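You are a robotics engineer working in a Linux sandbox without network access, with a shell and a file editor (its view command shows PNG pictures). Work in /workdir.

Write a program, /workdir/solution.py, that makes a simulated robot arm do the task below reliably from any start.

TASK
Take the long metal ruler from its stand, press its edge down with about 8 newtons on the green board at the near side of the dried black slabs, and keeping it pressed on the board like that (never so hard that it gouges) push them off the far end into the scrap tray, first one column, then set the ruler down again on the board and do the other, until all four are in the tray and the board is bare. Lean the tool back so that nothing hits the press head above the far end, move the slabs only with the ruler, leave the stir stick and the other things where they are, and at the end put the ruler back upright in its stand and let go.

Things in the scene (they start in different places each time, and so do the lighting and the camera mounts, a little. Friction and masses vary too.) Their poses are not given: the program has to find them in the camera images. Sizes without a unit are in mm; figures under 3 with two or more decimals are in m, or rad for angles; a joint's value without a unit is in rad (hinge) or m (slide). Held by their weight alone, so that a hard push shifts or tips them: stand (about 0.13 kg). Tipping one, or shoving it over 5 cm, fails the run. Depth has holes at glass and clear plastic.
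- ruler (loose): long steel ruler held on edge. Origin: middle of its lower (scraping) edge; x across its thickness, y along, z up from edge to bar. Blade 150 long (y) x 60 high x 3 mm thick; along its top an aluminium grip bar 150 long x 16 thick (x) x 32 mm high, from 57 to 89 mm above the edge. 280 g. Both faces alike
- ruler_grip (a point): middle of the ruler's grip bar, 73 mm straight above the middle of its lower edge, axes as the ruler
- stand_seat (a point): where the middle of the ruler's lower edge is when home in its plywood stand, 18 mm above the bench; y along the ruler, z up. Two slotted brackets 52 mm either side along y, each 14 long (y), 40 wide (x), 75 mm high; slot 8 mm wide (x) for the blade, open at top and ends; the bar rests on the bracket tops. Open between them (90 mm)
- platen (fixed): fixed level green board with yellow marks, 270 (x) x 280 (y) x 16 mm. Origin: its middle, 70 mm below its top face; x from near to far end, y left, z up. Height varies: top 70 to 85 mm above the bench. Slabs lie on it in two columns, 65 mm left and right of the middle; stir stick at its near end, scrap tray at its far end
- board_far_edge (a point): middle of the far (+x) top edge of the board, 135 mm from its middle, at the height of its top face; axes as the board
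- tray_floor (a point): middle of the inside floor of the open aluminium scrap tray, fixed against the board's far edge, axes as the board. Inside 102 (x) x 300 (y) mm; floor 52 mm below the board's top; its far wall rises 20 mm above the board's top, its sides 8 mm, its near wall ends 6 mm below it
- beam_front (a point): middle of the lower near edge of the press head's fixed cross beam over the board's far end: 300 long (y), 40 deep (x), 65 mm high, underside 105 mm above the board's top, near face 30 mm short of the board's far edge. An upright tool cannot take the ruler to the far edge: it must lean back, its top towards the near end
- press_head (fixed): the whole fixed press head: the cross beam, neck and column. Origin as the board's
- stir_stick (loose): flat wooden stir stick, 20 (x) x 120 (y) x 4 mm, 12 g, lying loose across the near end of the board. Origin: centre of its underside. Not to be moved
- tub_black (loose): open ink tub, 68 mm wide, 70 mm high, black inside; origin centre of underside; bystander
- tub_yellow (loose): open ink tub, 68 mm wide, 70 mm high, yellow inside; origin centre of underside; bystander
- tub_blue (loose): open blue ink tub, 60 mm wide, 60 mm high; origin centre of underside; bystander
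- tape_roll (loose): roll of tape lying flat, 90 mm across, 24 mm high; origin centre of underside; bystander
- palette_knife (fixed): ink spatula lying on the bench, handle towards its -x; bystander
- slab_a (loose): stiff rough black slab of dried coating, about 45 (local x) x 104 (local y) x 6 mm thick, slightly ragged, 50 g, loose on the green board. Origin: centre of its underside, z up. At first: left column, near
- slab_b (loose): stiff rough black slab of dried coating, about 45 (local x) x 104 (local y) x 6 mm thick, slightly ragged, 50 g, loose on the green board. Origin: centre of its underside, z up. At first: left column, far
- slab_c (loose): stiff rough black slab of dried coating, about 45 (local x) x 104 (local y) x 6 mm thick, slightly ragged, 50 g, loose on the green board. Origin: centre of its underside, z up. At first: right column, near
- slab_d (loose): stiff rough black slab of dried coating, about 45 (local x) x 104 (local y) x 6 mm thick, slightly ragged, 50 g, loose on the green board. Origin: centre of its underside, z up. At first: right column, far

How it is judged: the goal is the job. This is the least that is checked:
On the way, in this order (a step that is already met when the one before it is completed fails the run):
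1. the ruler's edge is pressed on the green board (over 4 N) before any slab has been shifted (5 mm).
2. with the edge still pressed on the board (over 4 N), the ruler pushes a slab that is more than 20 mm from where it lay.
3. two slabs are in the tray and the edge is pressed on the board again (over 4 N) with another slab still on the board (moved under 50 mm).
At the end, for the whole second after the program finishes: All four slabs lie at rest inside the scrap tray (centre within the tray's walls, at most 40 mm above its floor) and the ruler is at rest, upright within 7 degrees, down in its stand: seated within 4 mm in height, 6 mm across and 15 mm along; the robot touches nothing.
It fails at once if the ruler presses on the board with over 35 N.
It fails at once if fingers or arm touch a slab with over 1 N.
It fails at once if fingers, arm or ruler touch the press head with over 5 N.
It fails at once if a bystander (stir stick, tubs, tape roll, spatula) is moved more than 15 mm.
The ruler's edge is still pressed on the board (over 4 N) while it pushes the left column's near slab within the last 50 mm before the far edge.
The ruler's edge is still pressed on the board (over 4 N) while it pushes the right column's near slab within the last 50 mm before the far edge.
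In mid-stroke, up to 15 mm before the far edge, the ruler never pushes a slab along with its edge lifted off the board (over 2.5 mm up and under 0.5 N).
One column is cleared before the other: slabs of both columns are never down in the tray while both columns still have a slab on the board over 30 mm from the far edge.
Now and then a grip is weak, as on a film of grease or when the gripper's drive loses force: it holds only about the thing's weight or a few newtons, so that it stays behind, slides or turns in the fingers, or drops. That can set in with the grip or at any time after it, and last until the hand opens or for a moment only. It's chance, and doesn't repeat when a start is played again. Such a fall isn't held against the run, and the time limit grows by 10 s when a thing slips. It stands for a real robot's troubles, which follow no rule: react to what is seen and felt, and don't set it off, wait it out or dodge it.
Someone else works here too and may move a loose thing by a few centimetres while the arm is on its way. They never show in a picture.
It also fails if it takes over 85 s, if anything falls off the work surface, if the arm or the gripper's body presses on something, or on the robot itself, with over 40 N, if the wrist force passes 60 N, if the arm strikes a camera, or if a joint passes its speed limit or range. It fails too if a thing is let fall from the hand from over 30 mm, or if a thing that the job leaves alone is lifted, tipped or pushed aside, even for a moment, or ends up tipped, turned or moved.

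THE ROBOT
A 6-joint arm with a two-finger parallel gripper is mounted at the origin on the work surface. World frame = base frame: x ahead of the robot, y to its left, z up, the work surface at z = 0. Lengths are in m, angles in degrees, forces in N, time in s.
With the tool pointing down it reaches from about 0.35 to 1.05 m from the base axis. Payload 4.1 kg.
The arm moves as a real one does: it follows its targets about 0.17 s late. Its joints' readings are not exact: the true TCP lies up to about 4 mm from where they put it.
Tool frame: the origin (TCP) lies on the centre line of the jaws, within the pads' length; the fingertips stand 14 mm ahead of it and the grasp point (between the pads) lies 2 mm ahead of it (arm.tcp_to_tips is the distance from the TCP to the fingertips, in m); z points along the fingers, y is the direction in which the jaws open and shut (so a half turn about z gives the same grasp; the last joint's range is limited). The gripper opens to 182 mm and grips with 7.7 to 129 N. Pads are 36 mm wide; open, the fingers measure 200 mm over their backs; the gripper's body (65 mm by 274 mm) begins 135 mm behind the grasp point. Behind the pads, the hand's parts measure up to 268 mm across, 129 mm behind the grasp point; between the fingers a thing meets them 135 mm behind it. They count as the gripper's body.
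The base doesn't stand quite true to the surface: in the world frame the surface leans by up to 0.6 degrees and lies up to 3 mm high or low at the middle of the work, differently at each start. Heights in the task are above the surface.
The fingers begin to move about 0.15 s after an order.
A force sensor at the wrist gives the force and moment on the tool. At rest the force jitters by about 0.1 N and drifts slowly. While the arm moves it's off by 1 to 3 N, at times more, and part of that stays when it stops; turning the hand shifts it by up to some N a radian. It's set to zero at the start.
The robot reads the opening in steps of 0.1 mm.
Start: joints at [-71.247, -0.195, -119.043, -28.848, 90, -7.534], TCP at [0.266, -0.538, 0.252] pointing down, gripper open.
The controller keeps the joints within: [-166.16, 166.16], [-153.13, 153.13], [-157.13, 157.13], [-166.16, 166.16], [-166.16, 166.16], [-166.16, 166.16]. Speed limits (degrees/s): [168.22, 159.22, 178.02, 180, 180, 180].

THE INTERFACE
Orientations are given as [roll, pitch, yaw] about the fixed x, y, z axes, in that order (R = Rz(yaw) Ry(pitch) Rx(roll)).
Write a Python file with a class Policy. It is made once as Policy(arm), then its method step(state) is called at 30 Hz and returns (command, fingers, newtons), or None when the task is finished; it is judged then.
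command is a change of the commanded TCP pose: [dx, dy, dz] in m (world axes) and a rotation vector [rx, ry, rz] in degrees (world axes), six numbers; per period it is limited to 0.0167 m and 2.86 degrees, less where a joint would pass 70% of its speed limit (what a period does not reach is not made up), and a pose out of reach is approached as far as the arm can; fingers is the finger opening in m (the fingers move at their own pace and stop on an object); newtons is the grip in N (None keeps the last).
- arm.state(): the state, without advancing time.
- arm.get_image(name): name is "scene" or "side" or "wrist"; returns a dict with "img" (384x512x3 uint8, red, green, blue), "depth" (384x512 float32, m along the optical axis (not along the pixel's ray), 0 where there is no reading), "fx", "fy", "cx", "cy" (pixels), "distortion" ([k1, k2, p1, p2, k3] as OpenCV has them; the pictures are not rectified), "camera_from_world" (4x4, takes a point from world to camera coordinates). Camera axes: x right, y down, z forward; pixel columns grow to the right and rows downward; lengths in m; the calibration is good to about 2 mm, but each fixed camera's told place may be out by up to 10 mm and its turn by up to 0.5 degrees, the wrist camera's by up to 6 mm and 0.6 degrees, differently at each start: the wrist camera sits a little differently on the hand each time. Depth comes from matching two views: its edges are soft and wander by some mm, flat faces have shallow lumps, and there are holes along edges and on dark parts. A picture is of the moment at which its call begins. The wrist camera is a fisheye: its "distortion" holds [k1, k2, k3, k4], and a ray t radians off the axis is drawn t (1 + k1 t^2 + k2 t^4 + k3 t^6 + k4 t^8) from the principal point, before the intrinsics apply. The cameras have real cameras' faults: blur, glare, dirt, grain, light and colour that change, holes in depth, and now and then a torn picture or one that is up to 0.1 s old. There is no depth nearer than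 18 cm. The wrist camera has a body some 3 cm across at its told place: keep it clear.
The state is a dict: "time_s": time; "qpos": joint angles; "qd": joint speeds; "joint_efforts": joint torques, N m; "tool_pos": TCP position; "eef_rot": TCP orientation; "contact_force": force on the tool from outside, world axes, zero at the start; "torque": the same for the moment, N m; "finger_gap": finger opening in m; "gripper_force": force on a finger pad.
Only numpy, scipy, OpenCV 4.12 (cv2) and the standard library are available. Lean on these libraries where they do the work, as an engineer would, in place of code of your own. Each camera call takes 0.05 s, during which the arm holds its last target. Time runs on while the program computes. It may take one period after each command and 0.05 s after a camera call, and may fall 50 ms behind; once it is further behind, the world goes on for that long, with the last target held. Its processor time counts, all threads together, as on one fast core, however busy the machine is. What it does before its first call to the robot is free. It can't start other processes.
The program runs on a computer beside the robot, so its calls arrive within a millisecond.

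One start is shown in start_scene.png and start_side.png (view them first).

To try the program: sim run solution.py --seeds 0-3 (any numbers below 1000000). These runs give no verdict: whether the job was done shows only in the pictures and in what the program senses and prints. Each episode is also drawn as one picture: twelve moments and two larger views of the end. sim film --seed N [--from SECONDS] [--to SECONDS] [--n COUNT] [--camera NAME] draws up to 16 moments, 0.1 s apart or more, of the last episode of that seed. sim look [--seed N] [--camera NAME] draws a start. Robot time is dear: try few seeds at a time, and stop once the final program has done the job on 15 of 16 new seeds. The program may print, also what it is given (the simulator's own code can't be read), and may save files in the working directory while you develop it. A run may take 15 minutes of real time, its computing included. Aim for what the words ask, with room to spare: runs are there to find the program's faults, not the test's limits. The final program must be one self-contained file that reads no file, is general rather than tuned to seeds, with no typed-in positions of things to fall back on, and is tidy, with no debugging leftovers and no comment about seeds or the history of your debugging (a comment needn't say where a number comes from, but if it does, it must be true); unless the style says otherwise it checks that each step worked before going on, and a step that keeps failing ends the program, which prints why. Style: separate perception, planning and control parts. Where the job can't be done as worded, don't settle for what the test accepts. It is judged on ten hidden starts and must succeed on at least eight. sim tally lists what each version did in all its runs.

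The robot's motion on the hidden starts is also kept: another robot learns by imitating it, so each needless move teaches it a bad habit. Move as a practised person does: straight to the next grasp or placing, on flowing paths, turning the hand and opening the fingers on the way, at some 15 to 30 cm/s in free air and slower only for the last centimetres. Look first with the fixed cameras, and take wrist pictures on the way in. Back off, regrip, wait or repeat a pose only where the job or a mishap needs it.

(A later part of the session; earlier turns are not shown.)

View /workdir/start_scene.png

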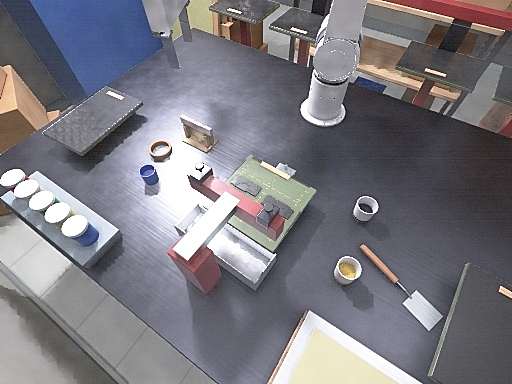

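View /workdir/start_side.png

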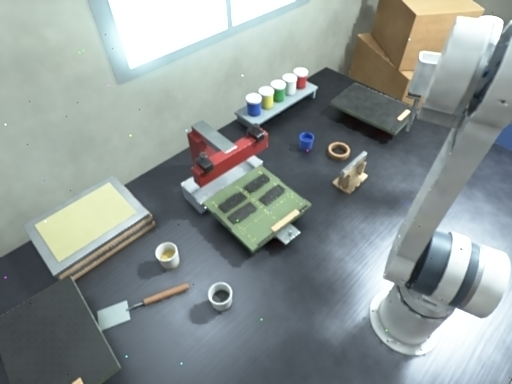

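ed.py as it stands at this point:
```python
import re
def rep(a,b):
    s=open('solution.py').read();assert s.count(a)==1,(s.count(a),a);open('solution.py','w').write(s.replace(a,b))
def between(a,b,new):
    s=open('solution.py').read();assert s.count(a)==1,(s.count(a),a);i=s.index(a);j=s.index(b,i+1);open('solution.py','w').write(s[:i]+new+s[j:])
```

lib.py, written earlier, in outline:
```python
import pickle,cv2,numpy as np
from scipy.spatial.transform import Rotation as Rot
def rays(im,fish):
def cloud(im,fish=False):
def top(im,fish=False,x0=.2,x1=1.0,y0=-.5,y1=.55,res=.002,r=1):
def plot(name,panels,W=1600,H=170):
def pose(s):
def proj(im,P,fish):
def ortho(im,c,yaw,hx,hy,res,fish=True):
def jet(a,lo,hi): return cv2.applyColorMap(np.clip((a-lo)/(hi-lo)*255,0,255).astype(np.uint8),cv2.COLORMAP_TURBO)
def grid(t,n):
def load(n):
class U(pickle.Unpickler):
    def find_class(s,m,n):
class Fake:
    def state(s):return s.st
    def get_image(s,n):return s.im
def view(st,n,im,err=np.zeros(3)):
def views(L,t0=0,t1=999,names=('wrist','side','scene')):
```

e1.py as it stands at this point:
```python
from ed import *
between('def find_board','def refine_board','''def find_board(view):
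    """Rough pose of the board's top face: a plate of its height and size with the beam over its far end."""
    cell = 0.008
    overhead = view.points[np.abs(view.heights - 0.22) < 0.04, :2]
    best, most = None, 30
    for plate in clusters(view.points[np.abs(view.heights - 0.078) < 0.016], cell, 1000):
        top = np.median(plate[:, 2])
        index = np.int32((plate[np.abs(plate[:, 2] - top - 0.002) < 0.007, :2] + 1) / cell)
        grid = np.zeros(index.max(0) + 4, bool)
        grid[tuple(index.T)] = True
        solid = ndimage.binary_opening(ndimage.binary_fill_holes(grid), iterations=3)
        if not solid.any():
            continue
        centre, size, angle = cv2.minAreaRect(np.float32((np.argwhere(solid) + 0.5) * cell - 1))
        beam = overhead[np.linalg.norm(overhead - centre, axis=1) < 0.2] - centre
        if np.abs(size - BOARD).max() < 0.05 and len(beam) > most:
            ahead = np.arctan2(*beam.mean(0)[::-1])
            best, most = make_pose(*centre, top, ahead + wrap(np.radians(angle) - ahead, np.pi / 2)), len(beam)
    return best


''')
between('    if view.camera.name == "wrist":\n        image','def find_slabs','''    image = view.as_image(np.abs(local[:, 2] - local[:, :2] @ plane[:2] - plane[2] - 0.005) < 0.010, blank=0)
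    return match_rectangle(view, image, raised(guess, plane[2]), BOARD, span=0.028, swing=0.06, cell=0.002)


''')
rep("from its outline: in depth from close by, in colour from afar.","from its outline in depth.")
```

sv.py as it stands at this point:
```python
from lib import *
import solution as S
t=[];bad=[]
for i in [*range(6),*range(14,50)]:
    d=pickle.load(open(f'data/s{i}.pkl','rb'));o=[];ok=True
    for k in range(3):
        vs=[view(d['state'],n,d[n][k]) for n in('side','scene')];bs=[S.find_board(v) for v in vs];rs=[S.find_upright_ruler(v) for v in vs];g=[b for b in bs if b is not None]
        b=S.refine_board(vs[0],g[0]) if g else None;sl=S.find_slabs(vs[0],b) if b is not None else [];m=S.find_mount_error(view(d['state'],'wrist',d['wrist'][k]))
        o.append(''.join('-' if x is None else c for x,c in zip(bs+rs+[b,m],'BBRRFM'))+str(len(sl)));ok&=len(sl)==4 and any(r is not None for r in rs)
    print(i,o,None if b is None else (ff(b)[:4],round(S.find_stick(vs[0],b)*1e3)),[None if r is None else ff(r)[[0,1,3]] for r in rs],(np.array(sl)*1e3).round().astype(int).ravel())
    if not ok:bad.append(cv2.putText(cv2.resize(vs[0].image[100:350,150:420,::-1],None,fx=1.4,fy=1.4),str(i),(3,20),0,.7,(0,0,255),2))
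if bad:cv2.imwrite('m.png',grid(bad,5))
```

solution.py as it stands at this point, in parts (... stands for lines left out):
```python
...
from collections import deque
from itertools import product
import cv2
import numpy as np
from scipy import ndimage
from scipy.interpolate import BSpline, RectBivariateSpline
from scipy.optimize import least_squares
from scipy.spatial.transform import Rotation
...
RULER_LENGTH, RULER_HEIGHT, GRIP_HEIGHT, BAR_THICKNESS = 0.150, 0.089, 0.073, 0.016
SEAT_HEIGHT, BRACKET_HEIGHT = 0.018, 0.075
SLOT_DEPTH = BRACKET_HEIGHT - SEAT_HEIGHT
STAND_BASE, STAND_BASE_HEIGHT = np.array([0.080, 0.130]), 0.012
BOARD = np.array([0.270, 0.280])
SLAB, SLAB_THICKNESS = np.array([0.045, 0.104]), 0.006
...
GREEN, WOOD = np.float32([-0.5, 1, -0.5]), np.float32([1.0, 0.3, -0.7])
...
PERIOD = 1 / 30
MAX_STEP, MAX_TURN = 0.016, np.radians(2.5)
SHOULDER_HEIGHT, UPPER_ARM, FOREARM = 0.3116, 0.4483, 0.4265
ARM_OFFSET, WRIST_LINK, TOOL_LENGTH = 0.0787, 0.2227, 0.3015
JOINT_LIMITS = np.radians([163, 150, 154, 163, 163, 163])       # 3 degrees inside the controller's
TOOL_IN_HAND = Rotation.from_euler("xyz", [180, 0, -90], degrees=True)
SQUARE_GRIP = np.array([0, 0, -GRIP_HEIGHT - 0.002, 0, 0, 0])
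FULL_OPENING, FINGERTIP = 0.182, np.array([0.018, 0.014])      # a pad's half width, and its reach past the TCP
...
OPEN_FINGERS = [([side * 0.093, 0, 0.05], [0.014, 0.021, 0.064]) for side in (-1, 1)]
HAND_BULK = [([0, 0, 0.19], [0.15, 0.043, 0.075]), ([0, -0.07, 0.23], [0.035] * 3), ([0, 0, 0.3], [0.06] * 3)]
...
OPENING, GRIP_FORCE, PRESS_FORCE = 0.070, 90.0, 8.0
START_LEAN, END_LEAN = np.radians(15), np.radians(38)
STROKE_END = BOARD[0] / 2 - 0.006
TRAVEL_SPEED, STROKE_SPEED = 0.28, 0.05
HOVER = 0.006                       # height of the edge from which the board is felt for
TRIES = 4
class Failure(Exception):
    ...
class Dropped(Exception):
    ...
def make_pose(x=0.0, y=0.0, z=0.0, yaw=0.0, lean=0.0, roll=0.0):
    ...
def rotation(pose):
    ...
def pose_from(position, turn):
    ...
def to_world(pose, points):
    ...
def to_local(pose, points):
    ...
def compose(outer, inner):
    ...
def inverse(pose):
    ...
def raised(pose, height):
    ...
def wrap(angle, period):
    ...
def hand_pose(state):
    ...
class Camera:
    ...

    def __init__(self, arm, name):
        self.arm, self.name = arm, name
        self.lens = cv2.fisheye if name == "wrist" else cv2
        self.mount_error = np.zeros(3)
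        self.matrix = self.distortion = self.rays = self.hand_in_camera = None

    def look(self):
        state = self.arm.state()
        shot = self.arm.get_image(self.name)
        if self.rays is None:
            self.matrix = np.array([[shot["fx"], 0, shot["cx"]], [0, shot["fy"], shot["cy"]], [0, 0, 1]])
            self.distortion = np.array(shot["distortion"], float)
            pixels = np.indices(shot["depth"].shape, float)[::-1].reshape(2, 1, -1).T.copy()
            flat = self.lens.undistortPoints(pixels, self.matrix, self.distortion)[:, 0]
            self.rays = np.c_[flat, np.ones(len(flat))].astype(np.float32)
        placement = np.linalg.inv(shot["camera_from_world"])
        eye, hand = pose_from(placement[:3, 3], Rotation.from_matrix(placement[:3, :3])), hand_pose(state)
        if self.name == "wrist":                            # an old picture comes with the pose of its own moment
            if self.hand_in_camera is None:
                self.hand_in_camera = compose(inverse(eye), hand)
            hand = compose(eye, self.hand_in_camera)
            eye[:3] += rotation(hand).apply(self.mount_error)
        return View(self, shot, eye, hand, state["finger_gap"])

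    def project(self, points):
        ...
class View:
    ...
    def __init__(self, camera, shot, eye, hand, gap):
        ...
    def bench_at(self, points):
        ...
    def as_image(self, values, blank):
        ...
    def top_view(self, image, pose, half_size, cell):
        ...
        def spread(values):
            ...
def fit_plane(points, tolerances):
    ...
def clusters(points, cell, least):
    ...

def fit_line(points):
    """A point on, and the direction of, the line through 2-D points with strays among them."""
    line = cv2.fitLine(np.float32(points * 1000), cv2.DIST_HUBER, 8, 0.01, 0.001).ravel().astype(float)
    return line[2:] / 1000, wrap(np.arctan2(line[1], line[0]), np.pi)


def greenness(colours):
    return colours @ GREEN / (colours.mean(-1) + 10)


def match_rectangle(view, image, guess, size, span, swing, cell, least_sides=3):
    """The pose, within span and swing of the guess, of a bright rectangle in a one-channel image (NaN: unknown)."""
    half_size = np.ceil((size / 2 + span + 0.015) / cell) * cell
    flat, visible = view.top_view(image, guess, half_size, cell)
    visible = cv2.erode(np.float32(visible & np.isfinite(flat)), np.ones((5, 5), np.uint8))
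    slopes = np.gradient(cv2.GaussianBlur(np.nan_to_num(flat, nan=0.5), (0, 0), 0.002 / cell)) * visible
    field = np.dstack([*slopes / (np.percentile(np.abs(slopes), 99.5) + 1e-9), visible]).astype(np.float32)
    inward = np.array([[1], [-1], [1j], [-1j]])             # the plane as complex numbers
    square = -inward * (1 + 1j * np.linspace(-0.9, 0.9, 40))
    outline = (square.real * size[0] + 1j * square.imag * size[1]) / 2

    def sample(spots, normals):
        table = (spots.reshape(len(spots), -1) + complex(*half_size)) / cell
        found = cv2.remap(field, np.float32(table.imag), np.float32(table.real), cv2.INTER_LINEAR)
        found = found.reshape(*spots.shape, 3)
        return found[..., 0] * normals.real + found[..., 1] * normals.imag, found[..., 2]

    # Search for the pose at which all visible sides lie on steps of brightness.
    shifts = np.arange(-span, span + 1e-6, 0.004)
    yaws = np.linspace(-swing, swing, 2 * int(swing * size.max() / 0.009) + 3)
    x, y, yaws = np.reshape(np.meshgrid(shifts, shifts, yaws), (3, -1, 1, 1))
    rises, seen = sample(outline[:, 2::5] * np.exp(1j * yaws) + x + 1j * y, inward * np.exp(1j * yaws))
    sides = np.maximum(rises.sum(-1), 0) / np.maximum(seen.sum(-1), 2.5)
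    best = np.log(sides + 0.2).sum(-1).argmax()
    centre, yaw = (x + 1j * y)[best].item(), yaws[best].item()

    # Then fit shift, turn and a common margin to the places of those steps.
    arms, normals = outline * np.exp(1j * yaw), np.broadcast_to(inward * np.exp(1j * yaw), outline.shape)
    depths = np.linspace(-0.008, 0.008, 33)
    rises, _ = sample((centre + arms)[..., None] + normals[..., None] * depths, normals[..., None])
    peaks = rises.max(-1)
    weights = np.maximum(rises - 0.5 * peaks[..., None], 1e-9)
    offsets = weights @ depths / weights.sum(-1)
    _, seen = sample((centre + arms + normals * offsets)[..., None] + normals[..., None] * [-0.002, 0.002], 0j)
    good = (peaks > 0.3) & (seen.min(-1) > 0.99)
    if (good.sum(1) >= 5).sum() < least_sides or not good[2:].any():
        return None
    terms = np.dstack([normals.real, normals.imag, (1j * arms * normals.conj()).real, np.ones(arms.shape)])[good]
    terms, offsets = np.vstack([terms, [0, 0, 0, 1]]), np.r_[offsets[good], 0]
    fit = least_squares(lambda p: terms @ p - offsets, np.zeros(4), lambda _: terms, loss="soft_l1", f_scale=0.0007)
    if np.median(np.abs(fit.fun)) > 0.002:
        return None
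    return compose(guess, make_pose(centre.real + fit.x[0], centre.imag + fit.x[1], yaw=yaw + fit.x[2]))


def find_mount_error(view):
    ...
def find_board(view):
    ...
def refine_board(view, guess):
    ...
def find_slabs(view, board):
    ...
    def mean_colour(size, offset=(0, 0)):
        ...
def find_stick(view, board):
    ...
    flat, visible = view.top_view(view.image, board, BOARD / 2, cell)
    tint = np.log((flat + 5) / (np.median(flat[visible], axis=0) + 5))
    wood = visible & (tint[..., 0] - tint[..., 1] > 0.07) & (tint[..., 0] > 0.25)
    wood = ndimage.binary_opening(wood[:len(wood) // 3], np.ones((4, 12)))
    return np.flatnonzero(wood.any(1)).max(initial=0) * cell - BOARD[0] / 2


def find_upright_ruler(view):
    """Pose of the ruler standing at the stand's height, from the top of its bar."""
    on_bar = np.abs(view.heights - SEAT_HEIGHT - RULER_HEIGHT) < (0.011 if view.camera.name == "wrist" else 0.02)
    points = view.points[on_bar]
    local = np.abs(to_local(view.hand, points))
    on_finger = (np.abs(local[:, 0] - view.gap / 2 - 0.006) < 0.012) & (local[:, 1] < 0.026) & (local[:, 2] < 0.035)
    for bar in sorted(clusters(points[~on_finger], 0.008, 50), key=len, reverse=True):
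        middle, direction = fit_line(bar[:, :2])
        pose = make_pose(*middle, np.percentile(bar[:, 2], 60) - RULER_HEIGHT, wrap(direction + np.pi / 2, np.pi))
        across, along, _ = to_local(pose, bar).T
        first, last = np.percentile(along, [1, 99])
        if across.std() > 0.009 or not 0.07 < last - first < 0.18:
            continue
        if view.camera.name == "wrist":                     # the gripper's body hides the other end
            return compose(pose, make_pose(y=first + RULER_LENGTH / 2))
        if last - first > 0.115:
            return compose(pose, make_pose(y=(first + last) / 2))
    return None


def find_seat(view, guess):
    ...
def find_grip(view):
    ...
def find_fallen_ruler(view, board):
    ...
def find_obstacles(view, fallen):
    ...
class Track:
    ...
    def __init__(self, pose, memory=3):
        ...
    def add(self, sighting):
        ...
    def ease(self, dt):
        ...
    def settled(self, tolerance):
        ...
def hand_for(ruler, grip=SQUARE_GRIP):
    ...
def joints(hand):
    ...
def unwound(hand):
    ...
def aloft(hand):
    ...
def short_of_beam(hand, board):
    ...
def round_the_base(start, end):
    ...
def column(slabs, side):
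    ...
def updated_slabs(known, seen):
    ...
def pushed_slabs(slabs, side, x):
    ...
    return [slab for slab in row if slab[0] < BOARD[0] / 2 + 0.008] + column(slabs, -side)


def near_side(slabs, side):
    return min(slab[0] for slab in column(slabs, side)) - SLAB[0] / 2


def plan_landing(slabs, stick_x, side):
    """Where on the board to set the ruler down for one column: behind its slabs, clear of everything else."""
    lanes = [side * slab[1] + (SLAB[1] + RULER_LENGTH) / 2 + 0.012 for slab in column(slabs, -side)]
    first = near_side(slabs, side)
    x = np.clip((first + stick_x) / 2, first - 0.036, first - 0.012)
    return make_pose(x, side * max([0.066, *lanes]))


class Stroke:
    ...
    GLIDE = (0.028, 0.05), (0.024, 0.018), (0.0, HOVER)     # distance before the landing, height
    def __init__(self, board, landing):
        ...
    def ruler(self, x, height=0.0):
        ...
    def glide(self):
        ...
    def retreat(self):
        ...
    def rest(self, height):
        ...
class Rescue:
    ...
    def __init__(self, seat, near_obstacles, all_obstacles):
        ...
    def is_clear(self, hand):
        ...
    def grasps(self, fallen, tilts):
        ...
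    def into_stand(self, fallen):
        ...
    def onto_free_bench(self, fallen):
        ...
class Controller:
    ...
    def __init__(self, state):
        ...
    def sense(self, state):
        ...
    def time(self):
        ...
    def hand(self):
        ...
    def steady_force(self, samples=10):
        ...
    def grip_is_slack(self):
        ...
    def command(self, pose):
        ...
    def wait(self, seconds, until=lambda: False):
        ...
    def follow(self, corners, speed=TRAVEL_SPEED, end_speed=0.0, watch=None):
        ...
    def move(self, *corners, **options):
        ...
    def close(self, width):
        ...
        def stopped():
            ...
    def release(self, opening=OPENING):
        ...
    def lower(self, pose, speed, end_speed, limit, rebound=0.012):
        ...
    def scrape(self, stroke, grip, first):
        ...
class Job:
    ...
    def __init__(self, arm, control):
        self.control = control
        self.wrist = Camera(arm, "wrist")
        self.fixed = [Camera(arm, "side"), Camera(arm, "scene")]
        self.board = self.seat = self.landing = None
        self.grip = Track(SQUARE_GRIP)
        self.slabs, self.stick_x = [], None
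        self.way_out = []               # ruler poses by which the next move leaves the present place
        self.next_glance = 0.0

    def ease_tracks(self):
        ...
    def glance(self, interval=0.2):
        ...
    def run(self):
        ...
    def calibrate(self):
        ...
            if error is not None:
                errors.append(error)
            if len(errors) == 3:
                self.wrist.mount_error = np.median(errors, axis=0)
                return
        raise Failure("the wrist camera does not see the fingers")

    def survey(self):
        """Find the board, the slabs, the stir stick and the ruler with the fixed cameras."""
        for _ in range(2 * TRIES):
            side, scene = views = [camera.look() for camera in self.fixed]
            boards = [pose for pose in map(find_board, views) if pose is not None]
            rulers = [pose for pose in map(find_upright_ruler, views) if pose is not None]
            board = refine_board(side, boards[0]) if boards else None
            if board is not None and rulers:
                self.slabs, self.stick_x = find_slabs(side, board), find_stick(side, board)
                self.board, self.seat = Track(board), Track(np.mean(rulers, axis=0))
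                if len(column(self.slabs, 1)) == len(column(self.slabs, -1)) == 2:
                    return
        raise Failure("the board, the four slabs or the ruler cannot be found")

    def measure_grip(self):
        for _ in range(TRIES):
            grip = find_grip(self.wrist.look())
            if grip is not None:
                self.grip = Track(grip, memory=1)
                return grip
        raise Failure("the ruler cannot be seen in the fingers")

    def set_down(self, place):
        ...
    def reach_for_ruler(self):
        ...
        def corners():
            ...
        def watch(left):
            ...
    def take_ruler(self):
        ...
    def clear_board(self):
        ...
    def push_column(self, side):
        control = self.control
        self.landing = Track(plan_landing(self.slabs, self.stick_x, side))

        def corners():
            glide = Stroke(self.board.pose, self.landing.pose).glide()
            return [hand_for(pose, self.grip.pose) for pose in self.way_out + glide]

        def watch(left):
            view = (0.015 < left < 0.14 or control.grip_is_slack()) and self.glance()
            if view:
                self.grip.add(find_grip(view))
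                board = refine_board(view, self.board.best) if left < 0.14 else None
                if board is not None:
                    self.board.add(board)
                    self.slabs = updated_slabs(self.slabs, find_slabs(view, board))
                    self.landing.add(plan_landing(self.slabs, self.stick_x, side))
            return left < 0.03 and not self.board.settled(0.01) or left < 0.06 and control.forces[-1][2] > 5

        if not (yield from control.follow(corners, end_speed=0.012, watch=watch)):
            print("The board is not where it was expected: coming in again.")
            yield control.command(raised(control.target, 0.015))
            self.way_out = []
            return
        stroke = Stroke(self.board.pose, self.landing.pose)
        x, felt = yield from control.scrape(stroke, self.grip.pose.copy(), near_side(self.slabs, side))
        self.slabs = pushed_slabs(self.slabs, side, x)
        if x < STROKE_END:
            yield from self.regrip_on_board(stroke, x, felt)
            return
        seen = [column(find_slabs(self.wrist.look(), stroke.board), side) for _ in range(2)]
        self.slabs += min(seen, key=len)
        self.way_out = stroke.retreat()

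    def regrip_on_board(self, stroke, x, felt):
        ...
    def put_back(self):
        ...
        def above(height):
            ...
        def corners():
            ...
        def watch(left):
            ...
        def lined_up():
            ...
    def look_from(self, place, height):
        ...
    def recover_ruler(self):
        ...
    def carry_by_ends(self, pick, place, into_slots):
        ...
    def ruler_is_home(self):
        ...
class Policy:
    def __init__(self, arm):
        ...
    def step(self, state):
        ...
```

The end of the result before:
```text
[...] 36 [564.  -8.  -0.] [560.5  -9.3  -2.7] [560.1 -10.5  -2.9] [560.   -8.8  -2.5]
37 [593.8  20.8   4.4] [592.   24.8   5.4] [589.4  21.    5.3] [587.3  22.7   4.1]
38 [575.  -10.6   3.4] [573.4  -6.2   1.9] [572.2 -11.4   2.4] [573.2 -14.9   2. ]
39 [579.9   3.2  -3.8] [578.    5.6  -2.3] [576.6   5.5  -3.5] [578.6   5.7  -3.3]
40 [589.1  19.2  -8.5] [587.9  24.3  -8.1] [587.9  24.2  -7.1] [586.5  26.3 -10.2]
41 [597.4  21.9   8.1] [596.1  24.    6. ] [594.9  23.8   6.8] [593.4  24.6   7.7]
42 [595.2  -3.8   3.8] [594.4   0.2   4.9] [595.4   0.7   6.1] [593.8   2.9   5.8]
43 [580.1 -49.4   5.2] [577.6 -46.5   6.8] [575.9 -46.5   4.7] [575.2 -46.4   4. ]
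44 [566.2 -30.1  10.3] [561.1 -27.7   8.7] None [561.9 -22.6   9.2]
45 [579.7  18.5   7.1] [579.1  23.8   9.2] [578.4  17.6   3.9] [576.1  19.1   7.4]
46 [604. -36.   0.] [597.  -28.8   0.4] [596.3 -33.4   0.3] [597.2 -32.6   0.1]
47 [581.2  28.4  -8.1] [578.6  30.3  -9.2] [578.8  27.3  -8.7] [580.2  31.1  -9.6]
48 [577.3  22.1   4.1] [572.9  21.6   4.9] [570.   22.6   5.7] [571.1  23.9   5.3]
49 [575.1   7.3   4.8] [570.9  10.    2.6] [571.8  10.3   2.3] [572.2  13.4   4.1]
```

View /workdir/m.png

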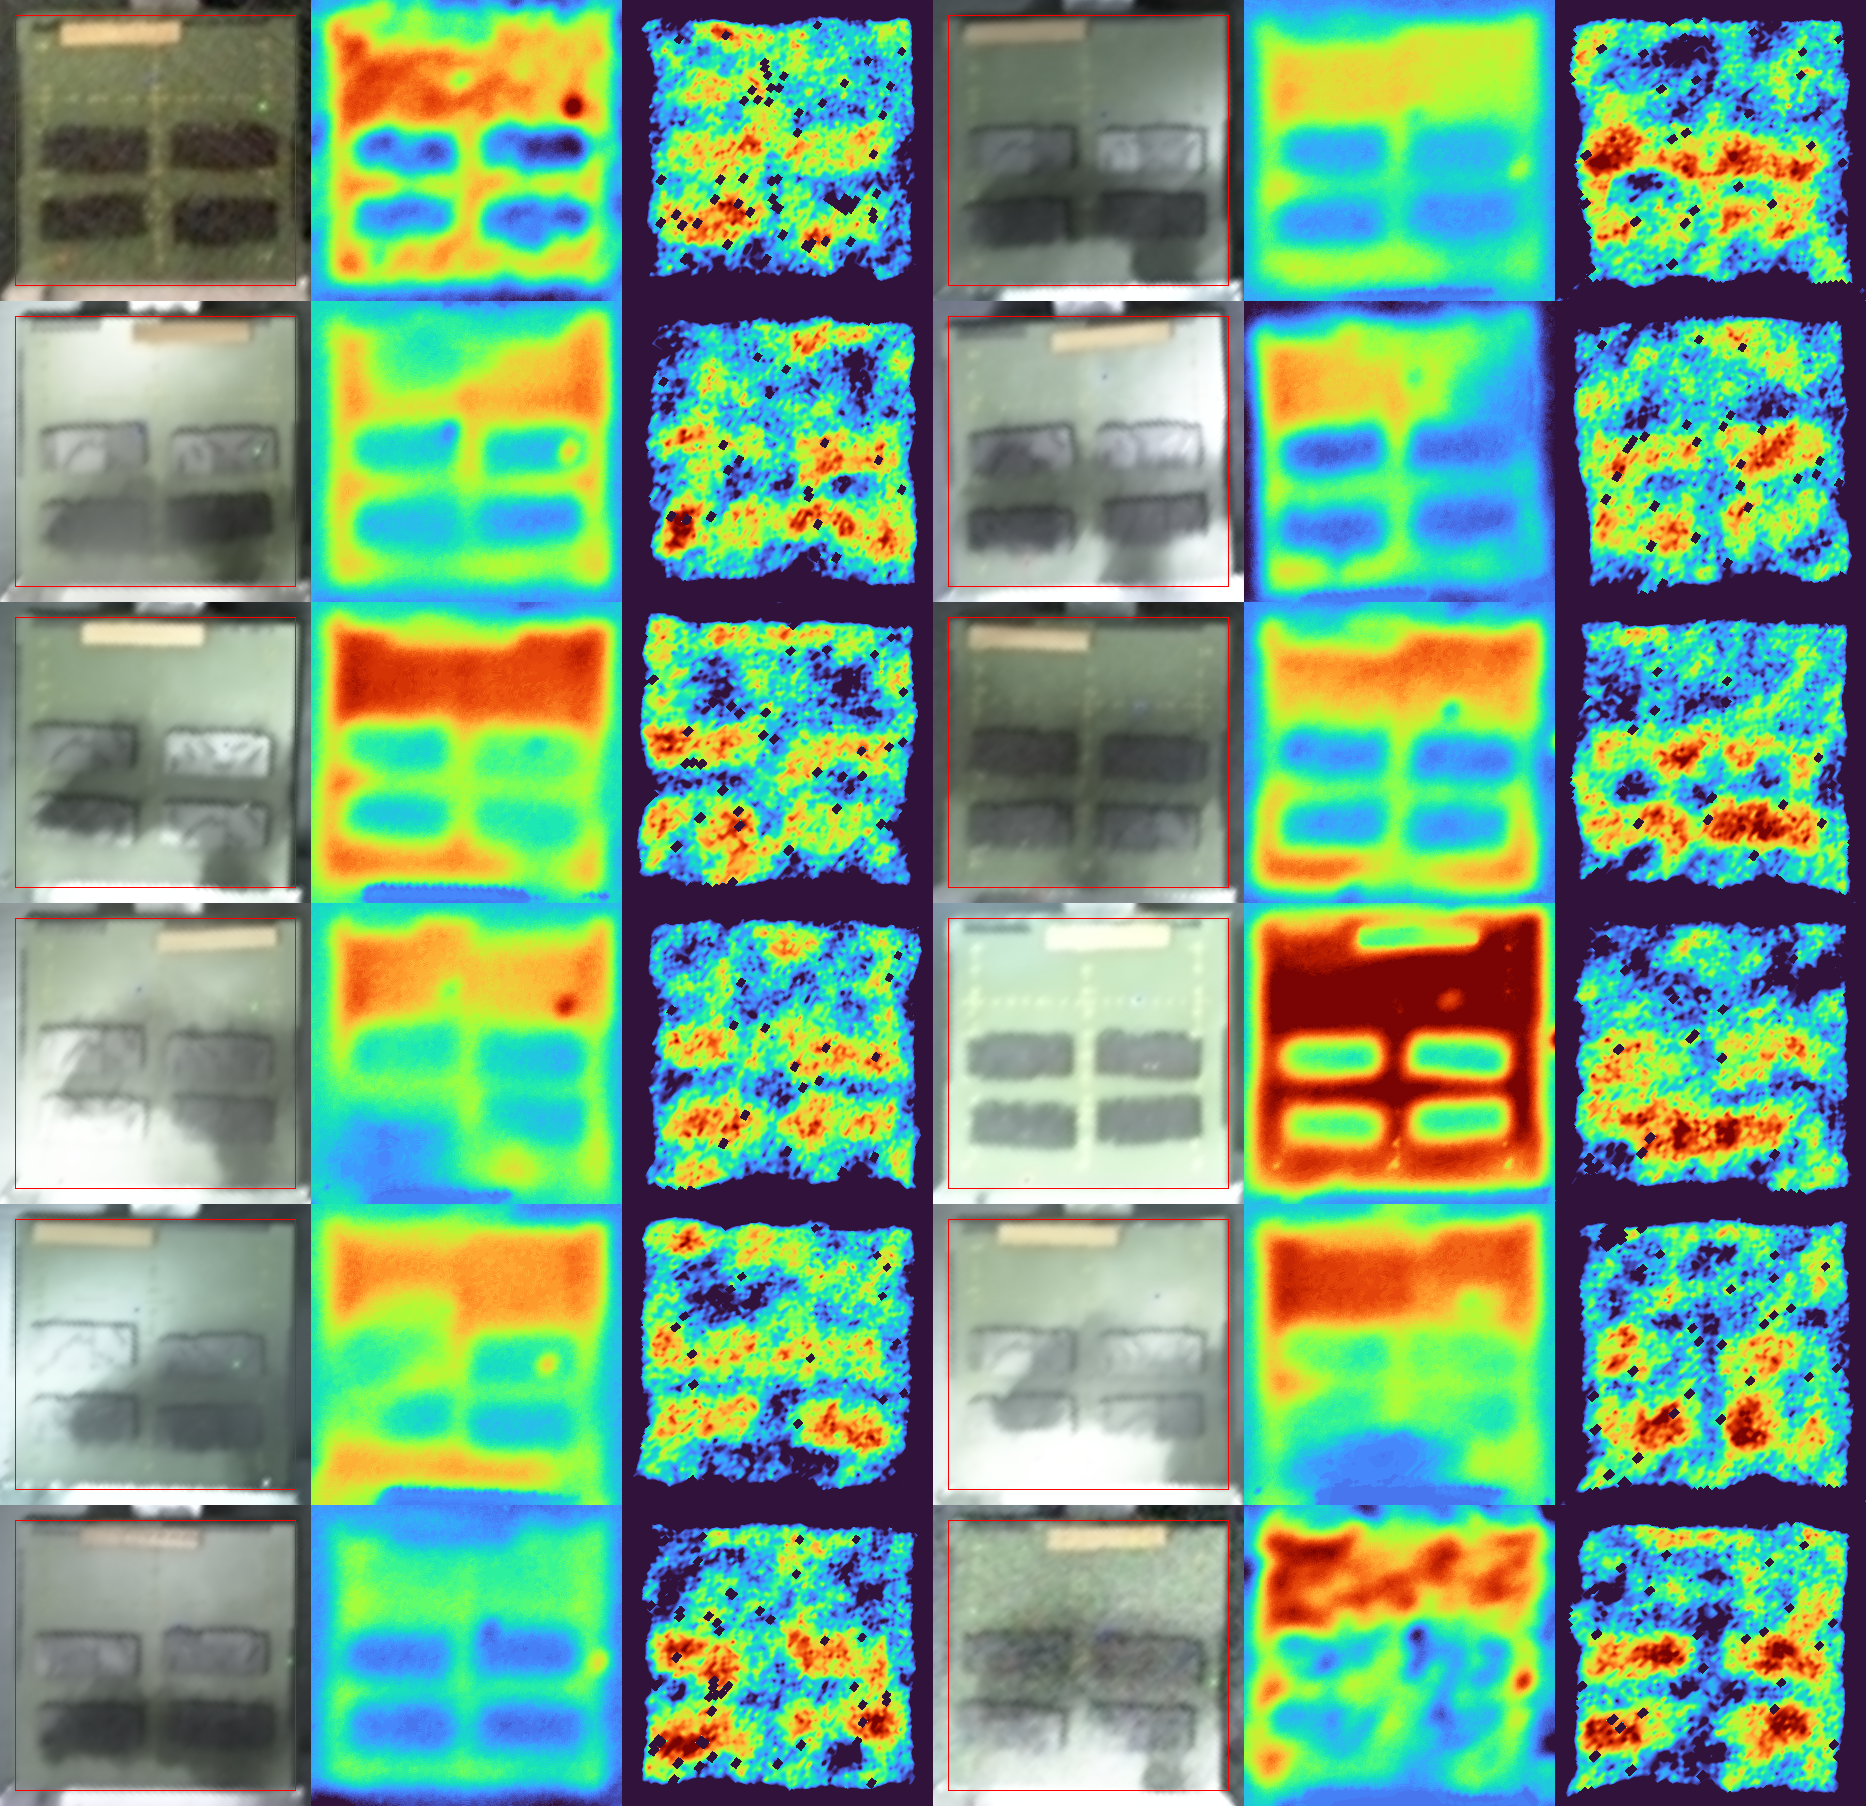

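```bash
cd /workdir; cat > e1.py <<'E'
from ed import *
rep('''    def look(self):
        state = self.arm.state()
        shot = self.arm.get_image(self.name)
''','''    def look(self, frames=1):
        """A fresh view; of a still scene, several frames can be averaged to smooth out grain and lumps."""
        state = self.arm.state()
        shots = [self.arm.get_image(self.name) for _ in range(frames)]
        shot = shots[-1]
        if frames > 1:
            depths = np.array([each["depth"] for each in shots])
            shot = dict(shot, img=np.mean([each["img"] for each in shots], axis=0, dtype=np.float32),
                        depth=depths.sum(0) / np.maximum((depths > 0).sum(0), 1))
''')
between('def greenness','def match_rectangle','')
between('def refine_board','def find_upright_ruler','''def board_relief(view, board):
    """An image of heights above the board's face as this view has it (NaN: no depth), and that face's level."""
    local = to_local(board, view.points)
    plane = fit_plane(local[(np.abs(local) < [0.12, 0.125, 0.03]).all(1)], (0.03, 0.004, 0.0025, 0.002))
    return view.as_image(local[:, 2] - local[:, :2] @ plane[:2] - plane[2], blank=np.nan), plane[2]


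def refine_board(view, guess):
    """The board's pose from its outline in depth."""
    relief, level = board_relief(view, guess)
    face = np.float32(np.abs(relief - 0.006) < 0.010)
    return match_rectangle(view, face, raised(guess, level), BOARD, span=0.028, swing=0.09, cell=0.002)


def find_slabs(view, board, least=0.4):
    """Centres of the slabs in sight in the board's frame, clearest first: raised, and less green than their rim."""
    cell, half_size, rim = 0.002, BOARD / 2 - 0.003, 0.012
    layers = np.dstack([view.image @ GREEN, board_relief(view, board)[0] / SLAB_THICKNESS])
    flat, visible = view.top_view(layers, raised(board, SLAB_THICKNESS / 2), half_size, cell)
    green, relief = flat[..., 0], flat[..., 1]
    dull, bright = np.percentile(green[visible], [10, 75])
    measured = visible & (np.abs(relief - 0.5) < 2)
    relief = np.where(measured, np.clip(relief, -0.5, 1.5), 0)
    slabness = (relief + np.clip((bright - green) / max(bright - dull, 8), -0.2, 1.2)) / (1 + measured)

    def local_mean(values, valid, size, offset=(0, 0)):
        kernel = tuple(2 * int(length / cell / 2) + 1 for length in size[::-1])
        sums = cv2.blur(np.dstack([values * valid, valid]).astype(np.float32), kernel, borderType=cv2.BORDER_CONSTANT)
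        sums = np.roll(sums, -np.int32(np.round(np.array(offset) / cell)), (0, 1))
        return sums[..., 0] / np.maximum(sums[..., 1], 0.1), sums[..., 1]

    inside, seen = local_mean(slabness, visible, SLAB)
    contrasts = [inside - local_mean(slabness, visible, np.where(axis, rim, SLAB), sign * axis * (SLAB + rim) / 2)[0]
                 for axis in np.eye(2) for sign in (-1, 1)]
    score = np.mean(contrasts, axis=0)
    peaks = (score == ndimage.maximum_filter(score, np.int32(1.7 * SLAB / cell))) & (score > least) & (seen > 0.75)
    peaks &= local_mean(relief, measured, SLAB)[0] > least
    return list(np.argwhere(peaks)[np.argsort(-score[peaks])] * cell - half_size)


def find_stick(view, board):
    """How far up the board the stir stick reaches, as an x in the board's frame."""
    cell = 0.002
    relief, _ = view.top_view(board_relief(view, board)[0], board, BOARD / 2, cell)
    stick = ndimage.binary_opening(np.abs(relief[:len(relief) // 3] - 0.0045) < 0.002, np.ones((4, 15)))
    return np.flatnonzero(stick.any(1)).max(initial=0) * cell - BOARD[0] / 2


''')
between('    def survey','    def measure_grip','''    def survey(self):
        """Find the board, the slabs and the ruler with the fixed cameras."""
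        for _ in range(TRIES):
            side, scene = self.fixed[0].look(frames=3), self.fixed[1].look()
            rulers = [pose for pose in map(find_upright_ruler, (side, scene)) if pose is not None]
            board = find_board(side)
            if board is not None and rulers:
                refined = refine_board(side, board)
                self.board, self.seat = Track(board if refined is None else refined), Track(np.mean(rulers, axis=0))
                slabs = find_slabs(side, self.board.pose, least=0.15)
                self.slabs = column(slabs, 1)[:2] + column(slabs, -1)[:2]
                if len(self.slabs) == 4:
                    return
        raise Failure("the board, the four slabs or the ruler cannot be found")

''')
rep('self.slabs, self.stick_x = [], None','self.slabs = []')
rep('Track(plan_landing(self.slabs, self.stick_x, side))','Track(plan_landing(self.slabs, side))')
rep('plan_landing(self.slabs, self.stick_x, side)','plan_landing(self.slabs, side, find_stick(view, board))')
rep('def plan_landing(slabs, stick_x, side)','def plan_landing(slabs, side, stick_x=-BOARD[0] / 2)')
E
python3 e1.py; cat > sv.py <<'E'
from lib import *
import solution as S
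t=[]
class A:
    def state(s):return s.d['state']
    def get_image(s,n):s.k+=1;return s.d[n][s.k%3]
a=A();a.k=0;c=S.Camera(a,'side')
for i in [*range(6),*range(14,50)]:
    a.d=pickle.load(open(f'data/s{i}.pkl','rb'));v=c.look(3);g=S.find_board(v);b=S.refine_board(v,g);r=S.find_upright_ruler(v)
    if b is None:print('norefine');b=g
    sl=S.find_slabs(v,b,.15);print(i,ff(b)[:4],None if r is None else ff(r)[[0,1,3]],len(sl),len(S.find_slabs(v,b,.25)))
    im=v.top_view(v.image,b,np.array([.15,.155]),.00125)[0][:,:,::-1].astype(np.uint8).copy();t.append(im)
    for k,(x,y) in enumerate(sl):cv2.rectangle(im,(int(124+y*800-42),int(120+x*800-18)),(int(124+y*800+42),int(120+x*800+18)),(0,255*(k<4),255))
cv2.imwrite('m.png',grid(t,8))
for n in (0,1,2,4,6,7,8,9,10,11,12):
    L=load(n);o=[];s=[]
    for e in L:
        if e[0]=='call' and e[2]=='find_slabs' and e[3]=='wrist':
            v=views(L,e[1]-.001,e[1]+.001)[0];o.append(' '.join('%d,%d'%tuple(x*1e3) for x in sorted(S.find_slabs(v,e[6][0]),key=lambda x:(x[1]>0,x[0]))));s.append(round(S.find_stick(v,e[6][0])*1e3))
    print(n,' | '.join(o),s)
E
python3 sv.py
```

View /workdir/m.png

```text
0 [581.1 -16.9  60.6  -7. ] [401.9 355.7  -8.7] 3 3
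1 [574.2  42.5  69.3   8.1] [434.2 346.8  16. ] 4 4
norefine
2 [585.9  -8.   78.1  -7.6] [ 442.1 -338.1   -2.2] 4 3
3 [563.4 -25.8  82.1   1.7] [ 414.1 -329.6    3. ] 4 4
norefine
4 [591.4   6.   85.3 -10. ] [ 430.2 -334.6   19.4] 4 3
5 [588.3  32.7  81.2  -5.6] [ 443.9 -346.4   -4.6] 4 3
14 [597.7 -12.4  77.7   7.5] [ 449.7 -360.8   -5.8] 3 3
15 [578.4  38.3  66.8  -8.1] [397.  341.5 -13.9] 4 3
16 [587.5 -12.7  79.5  -4.3] [ 461.7 -343.7   18.6] 4 4
17 [585.6 -27.8  87.5   0.8] [ 425.9 -353.2    8.2] 4 3
18 [569.3  31.8  72.8  -9.6] [ 449.7 -348.7    5.7] 3 3
19 [582.5  44.8  77.   -9.8] [ 437.5 -333.3    8.9] 3 3
20 [576.1  -0.8  75.3   2.1] [419.  346.6   9.4] 4 4
21 [580.6  10.7  73.9  -9.2] [ 400.1 -358.6   -4.5] 3 3
22 [567.3 -29.   68.1   1.1] [401.  350.6  10.9] 4 3
norefine
23 [580.8  15.9  73.2  -8.5] [ 402.4 -345.6  -10.7] 4 4
24 [568.3  -7.8  88.6   2.4] [412.5 351.2   9.6] 4 3
25 [562.6 -43.5  74.1  -0.3] [ 408.4 -344.4  -13.6] 4 4
26 [578.3 -21.   68.1   4.5] [403.3 349.7  16.1] 4 4
27 [574.8 -12.7  71.3  -2.5] [442.  334.2 -11.2] 4 3
norefine
28 [593.1  42.5  80.8  -9.5] [396.9 343.   -2.3] 4 4
29 [551.2  11.4  74.3  -2.6] [ 406.  -337.3   18.3] 4 3
30 [575.1  -6.4  70.9   2. ] [431.7 341.3  -8.6] 4 2
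31 [587.5 -39.8  81.5   0.3] [ 436.4 -349.9    7. ] 4 3
32 [561.3  20.6  82.7  -2.4] [ 457.9 -338.4    6.3] 4 4
33 [567.2   8.6  75.   -7.9] [ 436.2 -341.5    8.8] 3 3
34 [549.6  44.8  73.3   5.2] [429.7 346.7  -5.3] 4 4
35 [563.2   1.4  79.    9.7] [ 441.4 -338.6    8.2] 5 4
36 [560.8 -10.   91.9  -3.1] [ 450.8 -330.2   16.1] 4 3
norefine
37 [591.9  19.1  73.6   5. ] [422.1 333.9  -4.5] 4 4
38 [574.1 -16.1  88.1   1.4] [402.1 346.3   1.9] 4 4
39 [578.4  15.2  79.8  -5.9] [ 456.8 -347.     3.7] 4 4
40 [586.3  26.5  95.2 -10.8] [416.7 342.1  -9. ] 4 4
41 [595.8  22.1  83.8   5.4] [ 418.4 -352.3    3.7] 4 4
42 [595.2  -1.1  90.1   6.6] [ 411.7 -340.4  -10.6] 4 4
43 [573.7 -46.8  80.1   3.1] [ 409.9 -345.1  -16. ] 3 2
44 [560.3 -25.2  81.9   8.1] [ 456.5 -345.9   -9.6] 4 3
45 [577.4  19.5  89.6   3.2] [436.9 363.5  18.5] 4 4
46 [596.2 -32.3  74.1  -0.3] [ 410.4 -353.4   11.3] 4 2
47 [579.6  32.   68.5  -9.4] [418.4 361.5  14.9] 4 4
48 [570.5  23.6  86.    5.9] [424.1 344.9  17.4] 4 4
49 [572.4   8.2  77.7   1.7] [402.4 334.    0.9] 4 4
0 -10,-67 68,-65 0,59 70,63 | -10,-69 68,-69 0,59 70,63 | -8,-69 68,-67 0,56 70,65 | -10,-69 68,-67 -2,56 70,63 | -10,-69 66,-69 | -10,-69 66,-69 | -10,-69 66,-67 | 68,-67 | 66,-69 | 68,-69 |  |  [-113, -111, -117, -113, -135, -135, -113, -135, -117, -113, -135, -135]
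1 -2,-67 70,-65 -6,65 60,63 | -2,-67 70,-63 -6,67 60,63 | -2,-67 72,-63 -6,67 62,63 | -2,-67 72,-63 -6,67 62,65 | -2,-69 70,-65 | -2,-67 72,-65 | -2,-67 68,-65 | 72,-65 | -2,-69 72,-65 | -2,-67 |  |  [-117, -115, -117, -135, -135, -135, -115, -135, -135, -135, -135, -135]
2 -6,-69 62,-67 | -8,-65 62,-63 | -6,-65 62,-63 -6,61 70,65 | -6,-65 64,-61 -6,65 70,67 | -6,-65 64,-63 | -6,-65 64,-63 | 60,-63 | 62,-63 | -10,-65 62,-63 | -8,-63 62,-63 |  |  [-115, -115, -121, -113, -135, -135, -115, -113, -115, -135, -135, -135]
4  | -4,-63 66,-65 | -2,-63 66,-67 -6,63 | 0,-61 68,-65 -4,67 72,67 | 0,-65 70,-69 | 0,-65 70,-69 | 64,-65 | 66,-67 | -2,-61 66,-67 | -4,-61 |  |  [-135, -135, -135, -113, -135, -135, -115, -113, -119, -135, -135, -135]
6 -2,-67 70,-65 -8,67 60,61 | -2,-69 68,-65 -8,67 60,61 | -2,-69 68,-65 -8,65 60,61 | -2,-67 70,-65 -8,67 60,61 | -6,-69 66,-67 | -6,-69 66,-67 | -4,-69 68,-65 | 68,-65 | -4,-67 70,-65 | -2,-69 70,-67 |  |  [-113, -117, -135, -113, -135, -135, -117, -135, -123, -135, -135, -135]
7 -8,-67 60,-63 -6,63 72,65 | -6,-65 64,-61 -8,63 70,69 | -8,-67 60,-65 -8,63 70,65 | -6,-67 62,-65 -6,61 74,67 | -8,-71 62,-69 | -8,-71 62,-69 | -8,-67 57,-67 | 60,-67 | 60,-67 | -8,-67 60,-69 |  |  [-113, -111, -135, -135, -135, -135, -113, -115, -135, -135, -135, -135]
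8 0,-67 62,-67 -6,61 62,65 | 0,-67 62,-67 -6,63 62,65 | 0,-67 62,-67 -6,61 62,65 | 0,-67 60,-67 -6,63 62,63 | 0,-67 62,-69 | 0,-69 62,-69 | -2,-69 | 60,-69 | 60,-69 | -2,-67 60,-69 |  |  [-113, -117, -119, -135, -135, -135, -113, -113, -115, -135, -135, -135]
9 -8,-63 70,-63 -8,67 64,67 | -6,-61 70,-61 -8,67 62,65 | -6,-63 70,-61 -10,67 62,67 | -6,-61 72,-59 -10,67 62,67 | -6,-63 70,-61 | -6,-63 70,-61 | -6,-63 70,-63 | 70,-61 | 70,-63 | -6,-63 70,-61 |  |  [-121, -111, -111, -109, -135, -135, -117, -109, -117, -135, -135, -135]
10  | -8,-63 66,-67 | -8,-65 66,-69 -4,63 62,65 | -8,-61 66,-65 -4,65 62,67 | -6,-65 68,-69 | -6,-65 66,-69 | -6,-63 66,-67 | 64,-69 | 68,-69 | -8,-59 66,-67 |  |  [-135, -135, -135, -135, -135, -135, -113, -115, -135, -135, -135, -135]
11 0,-67 64,-65 -2,63 68,63 | 2,-67 66,-63 -4,63 68,65 | 2,-67 66,-65 0,61 70,63 | 0,-67 66,-65 0,61 68,63 | 2,-69 68,-67 | 2,-69 68,-65 | 0,-67 64,-67 | 66,-65 | -2,-67 64,-65 | -2,-67 64,-65 |  |  [-113, -111, -113, -117, -135, -135, -119, -113, -111, -135, -135, -135]
12 -4,-63 60,-63 -10,61 66,67 | -4,-63 62,-61 -8,63 66,67 | -4,-61 60,-61 -8,65 66,69 | -4,-63 60,-63 -10,59 64,65 | -6,-61 57,-63 | -6,-61 57,-63 | -2,-63 60,-63 | 60,-63 | 60,-63 | -6,-61 60,-63 |  |  [-115, -117, -113, -113, -135, -135, -117, -115, -121, -135, -135, -135]
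```

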